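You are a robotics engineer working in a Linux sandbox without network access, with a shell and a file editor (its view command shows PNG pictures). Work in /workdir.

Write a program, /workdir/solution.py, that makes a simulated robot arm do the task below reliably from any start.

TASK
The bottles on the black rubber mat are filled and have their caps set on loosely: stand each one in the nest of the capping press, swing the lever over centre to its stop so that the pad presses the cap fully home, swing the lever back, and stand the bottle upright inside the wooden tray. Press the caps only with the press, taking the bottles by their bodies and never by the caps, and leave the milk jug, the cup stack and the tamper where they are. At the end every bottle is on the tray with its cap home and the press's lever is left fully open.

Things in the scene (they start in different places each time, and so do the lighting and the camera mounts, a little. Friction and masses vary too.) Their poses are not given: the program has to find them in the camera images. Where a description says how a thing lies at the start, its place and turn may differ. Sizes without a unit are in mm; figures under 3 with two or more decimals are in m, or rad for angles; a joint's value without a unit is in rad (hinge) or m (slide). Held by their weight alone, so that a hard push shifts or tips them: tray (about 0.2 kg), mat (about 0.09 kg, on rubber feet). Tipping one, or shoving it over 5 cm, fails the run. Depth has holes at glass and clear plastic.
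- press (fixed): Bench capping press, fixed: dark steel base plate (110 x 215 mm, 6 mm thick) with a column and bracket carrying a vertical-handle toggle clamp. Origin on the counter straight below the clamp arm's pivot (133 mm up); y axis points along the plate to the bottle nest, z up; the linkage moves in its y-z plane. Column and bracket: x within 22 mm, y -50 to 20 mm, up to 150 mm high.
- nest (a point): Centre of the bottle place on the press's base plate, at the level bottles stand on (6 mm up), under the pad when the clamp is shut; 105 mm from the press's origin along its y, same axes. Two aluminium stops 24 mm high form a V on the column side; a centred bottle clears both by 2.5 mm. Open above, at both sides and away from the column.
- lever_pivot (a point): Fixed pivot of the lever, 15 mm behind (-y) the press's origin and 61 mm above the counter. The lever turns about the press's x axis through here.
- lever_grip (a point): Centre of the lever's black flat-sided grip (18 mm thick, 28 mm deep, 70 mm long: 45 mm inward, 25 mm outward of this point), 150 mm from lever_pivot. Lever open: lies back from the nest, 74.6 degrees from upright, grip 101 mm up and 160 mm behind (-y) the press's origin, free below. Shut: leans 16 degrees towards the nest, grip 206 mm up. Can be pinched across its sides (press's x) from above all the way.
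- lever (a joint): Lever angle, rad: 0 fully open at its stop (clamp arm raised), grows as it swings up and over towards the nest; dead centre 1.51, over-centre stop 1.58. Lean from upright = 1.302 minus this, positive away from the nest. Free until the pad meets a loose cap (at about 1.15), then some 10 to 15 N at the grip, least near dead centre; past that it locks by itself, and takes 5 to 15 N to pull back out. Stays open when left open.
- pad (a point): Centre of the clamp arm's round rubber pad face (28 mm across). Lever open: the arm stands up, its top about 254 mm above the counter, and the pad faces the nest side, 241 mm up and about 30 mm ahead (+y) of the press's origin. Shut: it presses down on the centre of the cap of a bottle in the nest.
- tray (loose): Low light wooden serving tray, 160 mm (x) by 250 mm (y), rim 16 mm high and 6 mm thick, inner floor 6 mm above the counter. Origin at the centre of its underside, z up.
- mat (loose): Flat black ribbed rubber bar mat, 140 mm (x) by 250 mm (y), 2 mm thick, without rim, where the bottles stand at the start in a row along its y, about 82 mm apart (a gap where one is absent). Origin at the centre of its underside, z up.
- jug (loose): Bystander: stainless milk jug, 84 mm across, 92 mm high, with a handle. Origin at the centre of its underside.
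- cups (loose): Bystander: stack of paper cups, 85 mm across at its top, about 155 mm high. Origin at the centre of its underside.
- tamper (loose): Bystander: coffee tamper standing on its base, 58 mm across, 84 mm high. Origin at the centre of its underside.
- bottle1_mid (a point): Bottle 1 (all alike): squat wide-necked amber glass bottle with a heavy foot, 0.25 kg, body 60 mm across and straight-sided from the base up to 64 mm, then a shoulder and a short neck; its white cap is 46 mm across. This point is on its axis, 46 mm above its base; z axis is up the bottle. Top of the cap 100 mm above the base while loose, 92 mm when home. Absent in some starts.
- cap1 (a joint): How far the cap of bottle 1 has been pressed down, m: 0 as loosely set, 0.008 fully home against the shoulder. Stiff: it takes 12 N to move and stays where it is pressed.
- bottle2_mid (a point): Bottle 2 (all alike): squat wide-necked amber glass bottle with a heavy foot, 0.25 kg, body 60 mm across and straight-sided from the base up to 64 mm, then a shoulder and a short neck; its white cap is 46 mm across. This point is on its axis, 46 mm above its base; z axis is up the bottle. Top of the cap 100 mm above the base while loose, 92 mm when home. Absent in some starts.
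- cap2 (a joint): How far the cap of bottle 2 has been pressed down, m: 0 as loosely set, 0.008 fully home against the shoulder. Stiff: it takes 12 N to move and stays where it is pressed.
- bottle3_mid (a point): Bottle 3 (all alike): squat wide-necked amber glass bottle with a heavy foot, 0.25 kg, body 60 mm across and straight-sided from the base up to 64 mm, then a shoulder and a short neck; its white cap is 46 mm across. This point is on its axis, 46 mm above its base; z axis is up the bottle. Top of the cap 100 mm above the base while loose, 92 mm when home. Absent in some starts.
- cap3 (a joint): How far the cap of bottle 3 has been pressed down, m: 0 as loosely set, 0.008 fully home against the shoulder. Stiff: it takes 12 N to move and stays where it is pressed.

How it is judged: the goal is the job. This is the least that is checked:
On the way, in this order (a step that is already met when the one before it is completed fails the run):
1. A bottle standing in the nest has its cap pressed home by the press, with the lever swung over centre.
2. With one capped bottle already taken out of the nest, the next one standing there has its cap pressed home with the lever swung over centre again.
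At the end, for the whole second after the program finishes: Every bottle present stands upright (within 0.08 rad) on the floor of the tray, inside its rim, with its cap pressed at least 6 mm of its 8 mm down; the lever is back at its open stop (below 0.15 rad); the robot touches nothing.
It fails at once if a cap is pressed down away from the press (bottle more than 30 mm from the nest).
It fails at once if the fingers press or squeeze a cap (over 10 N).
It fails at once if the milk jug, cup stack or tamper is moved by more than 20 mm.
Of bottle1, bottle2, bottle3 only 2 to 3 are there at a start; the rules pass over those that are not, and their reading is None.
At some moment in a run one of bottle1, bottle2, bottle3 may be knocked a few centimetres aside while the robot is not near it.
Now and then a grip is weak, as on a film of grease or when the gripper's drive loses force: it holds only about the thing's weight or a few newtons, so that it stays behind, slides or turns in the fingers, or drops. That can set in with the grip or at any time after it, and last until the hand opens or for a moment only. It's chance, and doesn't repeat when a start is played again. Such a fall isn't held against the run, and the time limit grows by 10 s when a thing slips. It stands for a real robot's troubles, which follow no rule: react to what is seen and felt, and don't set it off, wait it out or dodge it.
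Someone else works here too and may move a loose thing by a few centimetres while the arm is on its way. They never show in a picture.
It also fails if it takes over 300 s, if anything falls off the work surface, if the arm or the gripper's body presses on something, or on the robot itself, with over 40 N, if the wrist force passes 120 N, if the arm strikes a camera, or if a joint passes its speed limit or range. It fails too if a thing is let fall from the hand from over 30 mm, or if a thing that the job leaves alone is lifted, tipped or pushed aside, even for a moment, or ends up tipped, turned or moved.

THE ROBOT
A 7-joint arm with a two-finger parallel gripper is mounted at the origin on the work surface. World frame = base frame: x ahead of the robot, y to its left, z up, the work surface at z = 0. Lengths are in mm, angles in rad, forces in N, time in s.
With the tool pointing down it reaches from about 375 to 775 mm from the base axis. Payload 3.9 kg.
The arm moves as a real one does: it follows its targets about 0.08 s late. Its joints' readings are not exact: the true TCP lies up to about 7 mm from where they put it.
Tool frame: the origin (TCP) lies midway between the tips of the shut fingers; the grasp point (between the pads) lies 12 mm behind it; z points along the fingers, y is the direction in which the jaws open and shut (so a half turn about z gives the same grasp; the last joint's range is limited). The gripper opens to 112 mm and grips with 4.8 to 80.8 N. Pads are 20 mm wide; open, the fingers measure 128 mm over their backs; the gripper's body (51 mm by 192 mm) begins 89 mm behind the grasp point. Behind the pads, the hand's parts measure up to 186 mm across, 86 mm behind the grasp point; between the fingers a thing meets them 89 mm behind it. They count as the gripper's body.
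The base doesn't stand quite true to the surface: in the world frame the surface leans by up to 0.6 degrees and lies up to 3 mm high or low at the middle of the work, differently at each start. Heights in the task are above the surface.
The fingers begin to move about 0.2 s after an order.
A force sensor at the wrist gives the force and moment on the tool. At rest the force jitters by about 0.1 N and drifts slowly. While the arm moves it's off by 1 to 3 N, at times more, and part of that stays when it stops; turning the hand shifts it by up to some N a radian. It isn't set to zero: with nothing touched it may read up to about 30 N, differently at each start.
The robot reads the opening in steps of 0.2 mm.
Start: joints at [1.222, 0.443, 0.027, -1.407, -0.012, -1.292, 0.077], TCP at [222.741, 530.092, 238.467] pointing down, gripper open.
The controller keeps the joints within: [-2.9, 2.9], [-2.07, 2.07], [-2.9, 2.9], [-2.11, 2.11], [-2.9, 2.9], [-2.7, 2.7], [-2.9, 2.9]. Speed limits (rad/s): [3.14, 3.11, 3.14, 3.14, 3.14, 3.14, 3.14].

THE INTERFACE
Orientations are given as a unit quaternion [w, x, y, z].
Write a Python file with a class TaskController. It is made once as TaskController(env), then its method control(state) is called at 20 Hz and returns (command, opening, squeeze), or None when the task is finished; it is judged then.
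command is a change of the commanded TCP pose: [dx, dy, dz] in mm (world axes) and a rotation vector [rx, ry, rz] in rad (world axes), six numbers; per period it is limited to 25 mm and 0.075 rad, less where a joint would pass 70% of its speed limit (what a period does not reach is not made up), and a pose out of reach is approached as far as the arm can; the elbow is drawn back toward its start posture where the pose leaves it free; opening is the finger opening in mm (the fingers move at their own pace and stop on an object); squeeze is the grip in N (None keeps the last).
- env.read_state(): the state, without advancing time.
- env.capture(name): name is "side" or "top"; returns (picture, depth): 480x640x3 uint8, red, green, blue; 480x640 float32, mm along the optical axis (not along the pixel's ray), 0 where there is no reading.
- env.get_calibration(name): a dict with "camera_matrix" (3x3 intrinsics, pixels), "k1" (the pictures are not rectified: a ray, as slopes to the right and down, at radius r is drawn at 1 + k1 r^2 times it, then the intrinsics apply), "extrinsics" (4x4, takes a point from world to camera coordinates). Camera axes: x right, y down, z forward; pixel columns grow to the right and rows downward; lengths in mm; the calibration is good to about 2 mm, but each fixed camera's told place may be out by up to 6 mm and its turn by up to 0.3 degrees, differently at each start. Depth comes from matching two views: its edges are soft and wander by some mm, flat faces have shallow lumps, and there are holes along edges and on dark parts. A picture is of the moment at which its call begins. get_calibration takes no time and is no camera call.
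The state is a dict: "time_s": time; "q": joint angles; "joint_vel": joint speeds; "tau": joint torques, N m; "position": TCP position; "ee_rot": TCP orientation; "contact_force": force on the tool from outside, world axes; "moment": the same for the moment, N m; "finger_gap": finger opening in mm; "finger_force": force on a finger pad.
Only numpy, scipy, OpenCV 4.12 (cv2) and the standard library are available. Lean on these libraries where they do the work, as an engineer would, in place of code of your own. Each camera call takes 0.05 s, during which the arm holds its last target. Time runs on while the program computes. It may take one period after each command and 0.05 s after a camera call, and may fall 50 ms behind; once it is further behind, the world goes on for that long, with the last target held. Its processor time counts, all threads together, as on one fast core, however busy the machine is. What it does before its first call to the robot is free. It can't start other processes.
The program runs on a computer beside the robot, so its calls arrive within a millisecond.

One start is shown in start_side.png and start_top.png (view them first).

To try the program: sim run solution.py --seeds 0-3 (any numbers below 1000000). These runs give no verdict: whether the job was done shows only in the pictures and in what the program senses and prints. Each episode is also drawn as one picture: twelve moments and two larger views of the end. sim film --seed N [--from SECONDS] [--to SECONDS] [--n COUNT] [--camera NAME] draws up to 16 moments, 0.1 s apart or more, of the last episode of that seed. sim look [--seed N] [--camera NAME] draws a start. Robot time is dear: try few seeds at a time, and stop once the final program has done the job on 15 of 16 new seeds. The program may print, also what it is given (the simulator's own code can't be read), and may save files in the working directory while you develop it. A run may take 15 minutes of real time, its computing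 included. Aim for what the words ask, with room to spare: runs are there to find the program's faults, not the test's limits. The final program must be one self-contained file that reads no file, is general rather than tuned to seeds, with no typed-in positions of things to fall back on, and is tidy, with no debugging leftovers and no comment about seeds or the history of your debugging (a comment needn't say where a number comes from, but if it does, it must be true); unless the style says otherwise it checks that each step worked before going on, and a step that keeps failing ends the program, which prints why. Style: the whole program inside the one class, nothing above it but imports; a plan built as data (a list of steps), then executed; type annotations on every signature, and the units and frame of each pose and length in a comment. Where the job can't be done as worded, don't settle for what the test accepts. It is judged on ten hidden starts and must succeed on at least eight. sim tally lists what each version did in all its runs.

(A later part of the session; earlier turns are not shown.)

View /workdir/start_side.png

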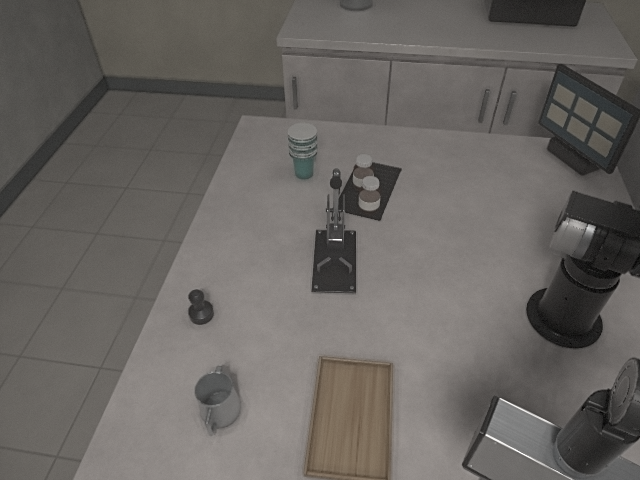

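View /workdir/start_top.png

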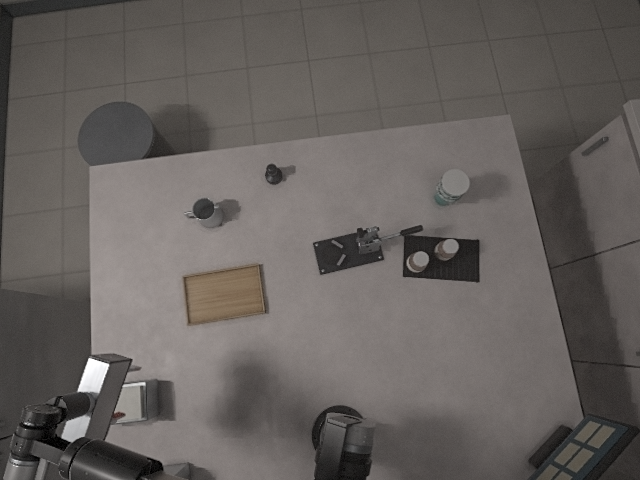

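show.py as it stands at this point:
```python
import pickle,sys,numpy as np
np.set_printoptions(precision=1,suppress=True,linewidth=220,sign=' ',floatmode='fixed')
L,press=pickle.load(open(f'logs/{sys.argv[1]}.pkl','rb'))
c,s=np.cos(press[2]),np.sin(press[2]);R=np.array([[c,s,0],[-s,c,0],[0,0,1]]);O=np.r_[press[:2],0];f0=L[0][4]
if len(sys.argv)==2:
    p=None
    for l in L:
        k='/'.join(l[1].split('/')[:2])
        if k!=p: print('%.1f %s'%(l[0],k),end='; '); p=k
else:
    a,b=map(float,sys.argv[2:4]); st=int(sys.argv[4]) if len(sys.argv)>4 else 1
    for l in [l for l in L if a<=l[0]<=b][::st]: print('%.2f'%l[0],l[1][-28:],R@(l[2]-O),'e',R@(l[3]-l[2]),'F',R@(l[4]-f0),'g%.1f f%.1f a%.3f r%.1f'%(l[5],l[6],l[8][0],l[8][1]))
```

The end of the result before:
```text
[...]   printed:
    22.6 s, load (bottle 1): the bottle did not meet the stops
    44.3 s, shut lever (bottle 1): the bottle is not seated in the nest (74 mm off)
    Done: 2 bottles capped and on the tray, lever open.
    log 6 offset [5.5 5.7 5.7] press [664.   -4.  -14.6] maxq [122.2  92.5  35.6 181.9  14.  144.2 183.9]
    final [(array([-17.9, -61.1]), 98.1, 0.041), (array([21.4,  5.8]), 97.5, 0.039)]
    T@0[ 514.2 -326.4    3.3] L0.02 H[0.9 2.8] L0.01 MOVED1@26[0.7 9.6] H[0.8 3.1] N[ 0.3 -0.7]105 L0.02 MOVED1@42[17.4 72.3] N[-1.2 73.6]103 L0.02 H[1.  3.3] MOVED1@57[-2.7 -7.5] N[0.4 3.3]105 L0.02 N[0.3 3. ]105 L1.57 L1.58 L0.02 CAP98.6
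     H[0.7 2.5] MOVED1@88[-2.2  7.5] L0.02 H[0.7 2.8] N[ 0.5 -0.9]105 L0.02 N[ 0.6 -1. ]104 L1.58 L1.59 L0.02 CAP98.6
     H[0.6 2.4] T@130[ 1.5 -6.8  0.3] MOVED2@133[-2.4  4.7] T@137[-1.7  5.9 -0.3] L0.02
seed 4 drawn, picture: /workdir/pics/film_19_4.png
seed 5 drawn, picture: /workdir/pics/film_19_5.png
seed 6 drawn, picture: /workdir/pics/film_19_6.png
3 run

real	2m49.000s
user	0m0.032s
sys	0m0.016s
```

```bash
cd /workdir; python3 show.py 5; echo; python3 show.py 5 4.5 11.5 2; echo;  python3 show.py 6 15.5 23.5 3
```

View /workdir/pics/film_19_6.png

```text
0.1 survey/wait; 0.1 feel_nest/travel; 3.9 feel_nest/descend; 5.4 feel_nest/touch; 7.1 feel_nest/move; 7.4 feel_nest/touch; 9.8 feel_nest/move; 10.3 feel_nest/touch; 12.1 feel_nest/move; 13.0 load/pick; 18.0 load/carry; 20.0 load/touch; 22.8 load/move; 23.1 load/lower; 24.0 load/release; 25.4 shut_lever/grip_lever; 29.8 shut_lever/swing; 34.4 shut_lever/set_fingers; 35.1 open_lever/grip_lever; 36.3 open_lever/swing; 39.8 open_lever/set_fingers; 40.6 open_lever/rise; 41.4 unload/pick; 47.4 unload/carry; 52.9 unload/lower; 54.7 unload/release; 56.2 load/pick; 62.7 load/carry; 64.9 load/touch; 67.9 load/move; 68.2 load/lower; 69.1 load/release; 70.5 shut_lever/grip_lever; 74.9 shut_lever/swing; 79.5 shut_lever/set_fingers; 80.2 open_lever/grip_lever; 81.4 open_lever/swing; 84.9 open_lever/set_fingers; 85.6 open_lever/rise; 86.4 unload/pick; 92.4 unload/carry; 97.6 unload/lower; 99.4 unload/release; 100.8 inspect/stand_back; 104.3 ; 
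4.53 feel_nest/descend/move [   0.2  113.1   91.0] e [ -0.2  -0.1 -13.0] F [-0.9 -0.3 -0.1] g0.5 f0.0 a2.556 r134.8
4.63 feel_nest/descend/move [   0.1  112.9   79.8] e [ -0.1   0.1 -12.8] F [ 1.0  0.0 -0.7] g0.5 f0.0 a2.637 r131.5
4.73 feel_nest/descend/move [   0.3  112.4   68.9] e [ -0.3   0.6 -12.9] F [ 0.2  0.8  0.2] g0.5 f0.0 a2.718 r128.9
4.83 feel_nest/descend/move [   0.2  112.9   58.0] e [ -0.2   0.1 -13.0] F [-0.3  0.2 -0.5] g0.5 f0.0 a2.802 r128.2
4.93 feel_nest/descend/move [   0.2  113.2   47.1] e [ -0.2  -0.2 -12.0] F [-0.5  0.5 -0.5] g0.5 f0.0 a2.888 r128.3
5.03 feel_nest/descend/move [   0.0  113.3   36.7] e [-0.0 -0.3 -8.4] F [ 0.4  0.6 -0.6] g0.5 f0.0 a2.968 r128.9
5.13 feel_nest/descend/move [ -0.2 113.3  29.1] e [ 0.2 -0.3 -4.4] F [ 0.6 -0.3 -0.3] g0.5 f0.0 a3.027 r129.8
5.23 feel_nest/descend/move [ -0.1 113.3  25.0] e [ 0.1 -0.3 -1.0] F [ 0.3 -0.2 -0.5] g0.5 f0.0 a3.057 r130.5
5.33 feel_nest/descend/move [   0.0  113.2   24.2] e [-0.0 -0.2 -0.2] F [ 0.2 -0.3 -0.3] g0.5 f0.0 a3.064 r130.6
5.43 eel_nest/touch/resting_force [   0.1  113.2   24.2] e [-0.1 -0.2 -0.2] F [ 0.2 -0.3  0.0] g0.5 f0.0 a3.064 r130.6
5.53 feel_nest/touch [   0.1  113.2   24.2] e [-0.1 -0.2 -0.7] F [ 0.2 -0.3 -0.2] g0.5 f0.0 a3.064 r130.6
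5.63 feel_nest/touch [   0.2  113.1   24.2] e [-0.2 -0.1 -1.7] F [-0.3 -0.4 -0.2] g0.5 f0.0 a3.064 r130.5
5.73 feel_nest/touch [   0.7  113.3   24.1] e [-0.7 -0.3 -2.6] F [ 0.4 -0.1 -0.2] g0.5 f0.0 a3.065 r130.7
5.83 feel_nest/touch [   0.6  113.2   23.2] e [-0.6 -0.2 -2.7] F [ 0.0 -0.4  0.3] g0.5 f0.0 a3.071 r130.8
5.93 feel_nest/touch [   0.4  113.1   21.8] e [-0.4 -0.1 -2.3] F [-0.2 -0.3  0.1] g0.5 f0.0 a3.082 r131.0
6.03 feel_nest/touch [   0.3  113.1   20.5] e [-0.3 -0.1 -2.0] F [ 0.2 -0.3 -0.4] g0.5 f0.0 a3.092 r131.2
6.13 feel_nest/touch [   0.2  113.0   19.4] e [-0.2 -0.0 -1.9] F [ 0.3 -0.2 -0.2] g0.5 f0.0 a3.100 r131.4
6.23 feel_nest/touch [   0.2  113.0   18.4] e [-0.2 -0.0 -1.9] F [-0.3 -0.2 -0.2] g0.5 f0.0 a3.108 r131.6
6.33 feel_nest/touch [   0.2  113.0   17.4] e [-0.2 -0.0 -1.9] F [ 0.0 -0.2 -0.2] g0.5 f0.0 a3.115 r131.9
6.43 feel_nest/touch [   0.2  113.0   16.4] e [-0.2  0.0 -1.9] F [ 0.2 -0.1 -0.3] g0.5 f0.0 a3.122 r132.1
6.53 feel_nest/touch [   0.2  113.0   15.4] e [-0.2  0.0 -1.9] F [ 0.3 -0.1 -0.4] g0.5 f0.0 a3.130 r132.3
6.63 feel_nest/touch [   0.2  113.0   14.4] e [-0.2  0.0 -1.9] F [ 0.3 -0.0 -0.1] g0.5 f0.0 a3.137 r132.6
6.73 feel_nest/touch [   0.2  113.0   13.4] e [-0.2  0.0 -1.9] F [-0.0 -0.4  0.1] g0.5 f0.0 a3.144 r132.8
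6.83 feel_nest/touch [   0.2  112.9   12.4] e [-0.2  0.1 -1.9] F [ 0.3 -0.4 -0.2] g0.5 f0.0 a3.151 r133.1
6.93 feel_nest/touch [   0.2  113.4   11.3] e [-0.2 -0.4 -1.8] F [ 0.2 -0.2 -0.5] g0.5 f0.0 a3.158 r133.8
7.03 feel_nest/touch [   0.1  113.8   10.4] e [ 0.0  0.0  0.0] F [-1.6 -0.0  7.5] g0.5 f3.8 a3.164 r134.4
7.13 feel_nest/move [   0.1  113.8    6.0] e [-0.1 -5.8  8.7] F [-2.3  0.4 10.1] g0.5 f5.1 a3.195 r135.8
7.23 feel_nest/move [ -1.0 111.4   7.8] e [ 1.0 -6.4 11.2] F [-0.1  0.5 -1.0] g0.5 f0.0 a3.188 r133.0
7.33 feel_nest/move [ -1.4 106.1  14.3] e [ 1.4 -1.1  4.7] F [-0.4 -0.6  0.9] g0.5 f0.0 a3.152 r126.0
7.43 eel_nest/touch/resting_force [ -0.9 105.3  16.6] e [ 0.9 -0.3  2.4] F [ 0.2 -0.4  0.1] g0.5 f0.0 a3.136 r124.6
7.53 feel_nest/touch [ -0.9 105.2  17.3] e [ 1.3 -0.6  1.7] F [ 0.1 -0.2 -0.2] g0.5 f0.0 a3.130 r124.4
7.63 feel_nest/touch [ -1.0 105.0  17.8] e [ 2.1 -1.0  1.2] F [ 0.1 -0.2 -0.1] g0.5 f0.0 a3.127 r124.0
7.73 feel_nest/touch [ -0.6 103.8  18.3] e [ 2.4 -0.6  0.7] F [ 0.2  0.0 -0.6] g0.5 f0.0 a3.126 r122.7
7.83 feel_nest/touch [   1.1  103.0   19.3] e [ 1.4 -0.4 -0.3] F [-0.1 -0.2 -0.4] g0.5 f0.0 a3.120 r121.6
7.93 feel_nest/touch [   2.5  102.2   20.1] e [ 0.7 -0.3 -1.1] F [ 0.4 -0.5 -0.4] g0.5 f0.0 a3.114 r120.7
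8.03 feel_nest/touch [   3.5  102.1   20.8] e [ 0.4 -0.9 -1.8] F [ 0.2  0.2 -0.4] g0.5 f0.0 a3.109 r120.4
8.13 feel_nest/touch [   4.5  101.8   21.5] e [ 0.1 -1.4 -2.5] F [ 0.1  0.1 -0.1] g0.5 f0.0 a3.104 r120.0
8.23 feel_nest/touch [   5.5  101.2   22.1] e [-0.2 -1.5 -3.1] F [ 0.2 -0.0 -0.4] g0.5 f0.0 a3.100 r119.3
8.33 feel_nest/touch [   6.5  100.6   22.7] e [-0.4 -1.7 -3.7] F [ 0.1  0.1  0.3] g0.5 f0.0 a3.096 r118.6
8.43 feel_nest/touch [   7.0  100.0   22.2] e [-0.3 -1.7 -3.2] F [ 0.3 -0.0 -0.0] g0.5 f0.0 a3.102 r118.1
8.53 feel_nest/touch [  7.3  98.9  21.1] e [ 0.1 -1.4 -2.1] F [ 0.1 -0.0 -0.3] g0.5 f0.0 a3.113 r117.3
8.63 feel_nest/touch [  7.7  98.1  20.3] e [ 0.4 -1.2 -1.3] F [ 0.3  0.1 -0.3] g0.5 f0.0 a3.121 r116.7
8.73 feel_nest/touch [  8.3  97.3  19.9] e [ 0.5 -1.2 -0.9] F [ 0.5 -0.2 -0.3] g0.5 f0.0 a3.126 r116.0
8.83 feel_nest/touch [  9.0  96.6  19.7] e [ 0.6 -1.1 -0.7] F [ 0.3 -0.1  0.1] g0.5 f0.0 a3.129 r115.3
8.93 feel_nest/touch [  9.7  95.9  19.7] e [ 0.6 -1.1 -0.7] F [ 0.1 -0.2  0.2] g0.5 f0.0 a3.131 r114.7
9.03 feel_nest/touch [ 10.4  95.1  19.7] e [ 0.6 -1.1 -0.7] F [-0.0 -0.3 -0.3] g0.5 f0.0 a3.133 r114.0
9.13 feel_nest/touch [ 11.1  94.4  19.6] e [ 0.6 -1.1 -0.6] F [ 0.1  0.2 -0.0] g0.5 f0.0 a3.135 r113.3
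9.23 feel_nest/touch [ 11.8  93.7  19.6] e [ 0.6 -1.1 -0.6] F [-0.1 -0.1 -0.0] g0.5 f0.0 a3.137 r112.6
9.33 feel_nest/touch [ 12.5  93.0  19.6] e [ 0.6 -1.1 -0.6] F [ 0.3 -0.0  0.1] g0.5 f0.0 a3.138 r111.9
9.43 feel_nest/touch [ 13.2  92.3  19.6] e [ 0.6 -1.1 -0.6] F [-0.0  0.0 -0.2] g0.5 f0.0 a3.140 r111.2
9.53 feel_nest/touch [ 13.9  91.6  19.6] e [ 0.6 -1.1 -0.6] F [-0.1 -0.3 -0.2] g0.5 f0.0 a3.142 r110.6
9.63 feel_nest/touch [ 14.3  91.2  19.6] e [ 0.9 -1.4 -0.6] F [-1.5  1.5  0.9] g0.5 f1.2 a3.143 r110.2
9.73 feel_nest/touch [ 14.4  91.1  19.5] e [ 1.5 -2.0 -0.5] F [-3.6  3.1  2.7] g0.5 f2.6 a3.144 r110.1
9.83 feel_nest/move [ 14.2  91.3  19.5] e [-3.0  2.9 -0.1] F [-5.2  4.0  4.3] g0.5 f3.6 a3.144 r110.3
9.93 feel_nest/move [ 13.4  91.7  18.8] e [-9.2  9.3  0.4] F [ 0.9 -1.1  0.5] g0.5 f0.0 a3.149 r110.9
10.03 feel_nest/move [  6.1  97.6  15.6] e [-6.1  7.4  3.4] F [-0.4 -0.6  0.1] g0.5 f0.0 a3.161 r117.4
10.13 feel_nest/move [ -0.1 103.6  16.4] e [ 0.1  1.4  2.6] F [-0.4  0.8  0.2] g0.5 f0.0 a3.141 r123.0
10.23 feel_nest/move [   0.3  105.1   18.4] e [-0.3 -0.1  0.6] F [ 0.4 -0.2 -0.1] g0.5 f0.0 a3.122 r123.9
10.33 eel_nest/touch/resting_force [   0.7  104.6   19.1] e [-0.7  0.4 -0.1] F [ 0.1 -0.3 -0.1] g0.5 f0.0 a3.118 r123.3
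10.43 feel_nest/touch [   0.6  104.7   19.3] e [-1.3 -0.4 -0.3] F [ 0.2  0.1 -0.3] g0.5 f0.0 a3.116 r123.3
10.53 feel_nest/touch [ -0.3 104.5  19.3] e [-1.1 -0.9 -0.3] F [ 0.3  0.0 -0.3] g0.5 f0.0 a3.117 r123.1
10.63 feel_nest/touch [ -1.1 104.0  19.5] e [-1.0 -1.2 -0.5] F [ 0.2 -0.1 -0.2] g0.5 f0.0 a3.116 r122.6
10.73 feel_nest/touch [ -1.9 103.7  19.6] e [-1.0 -1.5 -0.6] F [ 0.4 -0.0  0.1] g0.5 f0.0 a3.115 r122.3
10.83 feel_nest/touch [ -2.6 103.4  19.7] e [-0.9 -1.9 -0.7] F [ 0.2 -0.2 -0.2] g0.5 f0.0 a3.116 r122.0
10.93 feel_nest/touch [ -3.4 103.0  19.6] e [-0.8 -2.3 -0.6] F [-0.1 -0.1 -0.1] g0.5 f0.0 a3.117 r121.6
11.03 feel_nest/touch [ -4.2 102.7  19.6] e [-0.8 -2.6 -0.6] F [-0.1  0.1  0.4] g0.5 f0.0 a3.117 r121.3
11.13 feel_nest/touch [ -5.0 102.4  19.6] e [-0.7 -3.0 -0.6] F [ 0.3 -0.0 -0.0] g0.5 f0.0 a3.118 r121.0
11.23 feel_nest/touch [ -5.7 102.0  19.6] e [-0.6 -3.4 -0.6] F [ 0.3 -0.3 -0.3] g0.5 f0.0 a3.119 r120.6
11.33 feel_nest/touch [ -6.4 101.0  19.6] e [-0.7 -3.0 -0.6] F [ 0.4 -0.4 -0.2] g0.5 f0.0 a3.121 r119.6
11.43 feel_nest/touch [-6.9 99.4 19.6] e [-0.8 -2.2 -0.6] F [-0.3 -0.3  0.1] g0.5 f0.0 a3.124 r118.1

15.53 load/pick/descend/move [-158.8   80.9   52.7] e [ -0.0  -0.3 -10.7] F [-0.2 -0.3 -0.4] g95.9 f0.0 a2.835 r96.0
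15.68 load/pick/descend/move [-159.1   80.7   39.7] e [ 0.3 -0.1 -4.8] F [ 0.3  0.5 -0.4] g95.9 f0.0 a2.970 r96.2
15.83 load/pick/descend/move [-159.0   80.8   34.3] e [ 0.2 -0.2 -0.3] F [ 0.0 -0.3 -0.5] g95.9 f0.0 a3.025 r96.9
15.98 load/pick/descend/move [-158.9   80.8   34.2] e [ 0.1 -0.2 -0.2] F [ 0.1  0.1 -0.3] g95.9 f0.0 a3.026 r96.9
16.13 load/pick/set_fingers [-159.0   80.8   34.2] e [ 0.2 -0.2 -0.2] F [-0.1  0.0  0.1] g95.9 f0.0 a3.026 r96.9
16.28 load/pick/set_fingers [-159.0   80.7   34.2] e [ 0.2 -0.1 -0.2] F [ 0.1  0.1 -0.0] g93.4 f0.0 a3.026 r96.9
16.43 load/pick/set_fingers [-159.1   80.7   34.3] e [ 0.3 -0.1 -0.3] F [ 0.3  0.2  0.0] g76.3 f0.0 a3.026 r96.8
16.58 load/pick/set_fingers [-158.8   80.7   34.3] e [ 0.0 -0.1 -0.3] F [ 0.2  0.8  1.7] g59.4 f35.0 a3.025 r96.8
16.73 load/pick/move [-158.8   80.7   34.3] e [ 0.0 -0.1  1.9] F [ 1.1  0.4  1.6] g59.4 f35.0 a3.025 r96.8
16.88 load/pick/move [-160.5   80.0   34.5] e [  1.7   0.6  10.8] F [-0.0  0.4 -3.8] g59.4 f35.0 a3.025 r96.1
17.03 load/pick/move [-161.1   79.8   44.4] e [  2.3   0.8  14.3] F [ 0.1 -1.3 -4.1] g59.4 f35.0 a2.921 r94.9
17.18 load/pick/move [-159.3   80.8   61.2] e [ 0.4 -0.2  9.0] F [-0.5  0.1 -2.5] g59.4 f35.0 a2.746 r96.6
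17.33 load/pick/move [-158.6   81.2   72.8] e [-0.2 -0.6  2.1] F [-0.7  0.4 -3.1] g59.4 f35.0 a2.630 r99.1
17.48 load/pick/move [-158.6   81.1   76.0] e [-0.2 -0.5 -1.0] F [ 0.2  0.2 -3.0] g59.4 f35.0 a2.599 r99.8
17.63 load/carry/move [-158.7   81.0   76.0] e [ 0.7  0.2 -1.0] F [-0.1  0.0 -3.2] g59.4 f35.0 a2.598 r99.7
17.78 load/carry/move [-156.5   82.3   78.1] e [ 6.2  4.7 -3.1] F [-0.6 -0.2 -2.8] g59.4 f35.0 a2.583 r101.6
17.93 load/carry/move [-146.3   89.4   80.0] e [11.4  9.2 -5.0] F [-0.0 -1.6 -3.2] g59.4 f35.0 a2.584 r108.9
18.08 load/carry/move [-131.3  104.1   78.8] e [14.4  8.1 -3.8] F [-0.0 -0.2 -2.9] g59.4 f35.0 a2.627 r122.7
18.23 load/carry/move [-113.6  118.1   78.5] e [15.1  6.8 -3.5] F [ 0.1 -0.4 -3.8] g59.4 f35.0 a2.655 r136.4
18.38 load/carry/move [-95.1 130.8  78.5] e [16.3  4.8 -3.5] F [-0.3 -0.4 -3.6] g59.4 f35.0 a2.673 r148.8
18.53 load/carry/move [-75.3 141.1  78.6] e [17.4  2.4 -3.6] F [-0.7  1.1 -3.0] g59.4 f35.0 a2.685 r158.9
18.68 load/carry/move [-54.2 148.5  78.7] e [18.1  0.0 -3.7] F [ 0.3 -0.4 -2.5] g59.4 f35.0 a2.693 r166.2
18.83 load/carry/move [-32.5 152.9  78.6] e [16.9 -6.2 -3.6] F [-0.6  1.5 -2.7] g59.4 f35.0 a2.698 r170.5
18.98 load/carry/move [-13.4 149.5  77.8] e [ 10.1 -15.2  -2.8] F [ 0.5  1.1 -2.3] g59.4 f35.0 a2.699 r167.0
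19.13 load/carry/move [ -2.5 133.9  76.8] e [  2.5 -12.8  -1.8] F [-1.5 -0.8 -3.3] g59.4 f35.0 a2.688 r151.4
19.28 load/carry/move [ -0.1 118.9  73.7] e [ 0.1 -2.9  1.3] F [-0.5 -0.7 -4.3] g59.4 f35.0 a2.690 r136.2
19.43 load/carry/move [ -0.5 115.0  73.0] e [ 0.5  1.0  2.0] F [ 0.2 -0.2 -2.9] g59.4 f35.0 a2.690 r132.2
19.58 load/touch/resting_force [ -0.1 116.1  74.7] e [ 0.1 -0.1  0.3] F [ 0.0 -0.0 -2.6] g59.4 f35.0 a2.679 r133.6
19.73 load/touch [   0.2  116.6   74.7] e [-0.2 -0.6 -5.0] F [ 0.2  0.0 -2.7] g59.4 f35.0 a2.680 r134.1
19.88 load/touch [   0.8  117.2   72.8] e [-0.8 -1.2 -8.3] F [-0.1  0.1 -3.2] g59.4 f35.0 a2.695 r134.3
20.03 load/touch [   1.3  117.3   68.6] e [-1.3 -1.3 -9.4] F [ 0.0  0.3 -1.8] g59.4 f35.0 a2.725 r133.7
20.18 load/touch [   0.4  117.1   60.6] e [-0.4 -1.1 -6.6] F [-0.1  0.2 -2.3] g59.4 f35.0 a2.785 r132.6
20.33 load/touch [ -0.0 117.0  53.9] e [ 0.0 -1.0 -2.2] F [-0.4  0.2 -3.4] g59.4 f35.0 a2.836 r132.1
20.48 load/touch/resting_force [ -0.3 116.9  51.9] e [ 0.3 -0.9 -0.2] F [-0.0  0.2 -2.8] g59.4 f35.0 a2.851 r131.9
20.63 load/touch [ -0.3 116.8  51.9] e [ 0.3 -2.6 -0.2] F [-0.2  0.1 -2.3] g59.4 f35.0 a2.851 r131.9
20.78 load/touch [ -0.8 115.2  50.7] e [ 0.8 -2.8  1.0] F [-0.3  0.0 -2.6] g59.4 f35.0 a2.860 r130.2
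20.93 load/touch [ -1.0 113.0  49.6] e [ 1.0 -2.4  2.1] F [-0.0  0.1 -2.8] g59.4 f35.0 a2.868 r128.0
21.08 load/touch [ -1.2 111.0  48.6] e [ 1.2 -2.2  3.1] F [-0.1  0.2 -3.6] g59.4 f35.0 a2.876 r126.0
21.23 load/touch [ -0.5 108.5  50.2] e [ 0.5 -1.5  1.6] F [-0.2  0.4 -3.2] g59.4 f35.0 a2.863 r123.6
21.38 load/touch [   0.2  106.5   51.7] e [-0.2 -1.3 -0.0] F [ 0.3  0.4 -2.8] g59.4 f35.0 a2.850 r121.5
21.53 load/touch [   0.4  104.6   52.2] e [-0.4 -1.2 -0.5] F [-0.1  0.2 -2.8] g59.4 f35.0 a2.846 r119.7
21.68 load/touch [   0.5  102.7   52.4] e [-0.5 -1.1 -0.7] F [ 0.0  0.5 -3.1] g59.4 f35.0 a2.844 r117.8
21.83 load/touch [   0.3  101.3   52.4] e [-0.3 -1.5 -0.6] F [ 0.3  0.5 -2.9] g59.4 f35.0 a2.844 r116.3
21.98 load/touch [  0.1  99.9  52.3] e [-0.1 -1.9 -0.6] F [-0.1  0.9 -3.0] g59.4 f35.0 a2.844 r114.9
22.13 load/touch [  0.1  98.1  52.4] e [-0.1 -1.9 -0.7] F [-0.5  0.9 -2.8] g59.4 f35.0 a2.843 r113.2
22.28 load/touch [  0.1  96.2  52.4] e [-0.1 -1.8 -0.7] F [-0.4  1.0 -2.8] g59.4 f35.0 a2.842 r111.3
22.43 load/touch [  0.1  94.4  52.4] e [-0.1 -1.4 -0.7] F [-0.3  1.0 -2.9] g59.4 f35.0 a2.842 r109.4
22.58 let_go/touch/resting_force [  0.2  93.2  52.4] e [-0.2 -0.2 -0.7] F [-0.5  1.0 -2.8] g59.4 f35.0 a2.841 r108.2
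22.73 let_go/touch [  0.2  93.2  52.4] e [-0.2 -0.2 -5.7] F [-1.3  0.8 -2.6] g59.4 f35.0 a2.841 r108.3
22.88 let_go/touch [  1.3  94.1  50.5] e [ -1.3  -1.1 -11.2] F [-1.5  1.8 -1.8] g59.4 f35.0 a2.859 r109.1
23.03 let_go/touch [  1.7  93.9  42.8] e [-1.7 -0.9 -8.5] F [-1.2  1.3  0.4] g59.4 f35.0 a2.930 r109.0
23.18 let_go/set_fingers [  1.7  94.4  40.6] e [ 0.0  0.2 -0.2] F [-3.6  2.1  2.4] g59.4 f35.0 a2.950 r109.7
23.33 let_go/set_fingers [  1.3  94.0  40.8] e [ 0.4  0.6 -0.4] F [-0.3  0.8 -0.7] g59.4 f35.0 a2.947 r109.3
23.48 let_go/set_fingers [  2.1  93.5  41.0] e [-0.4  1.1 -0.6] F [ 0.0  0.4  0.1] g73.0 f0.0 a2.946 r108.8
```

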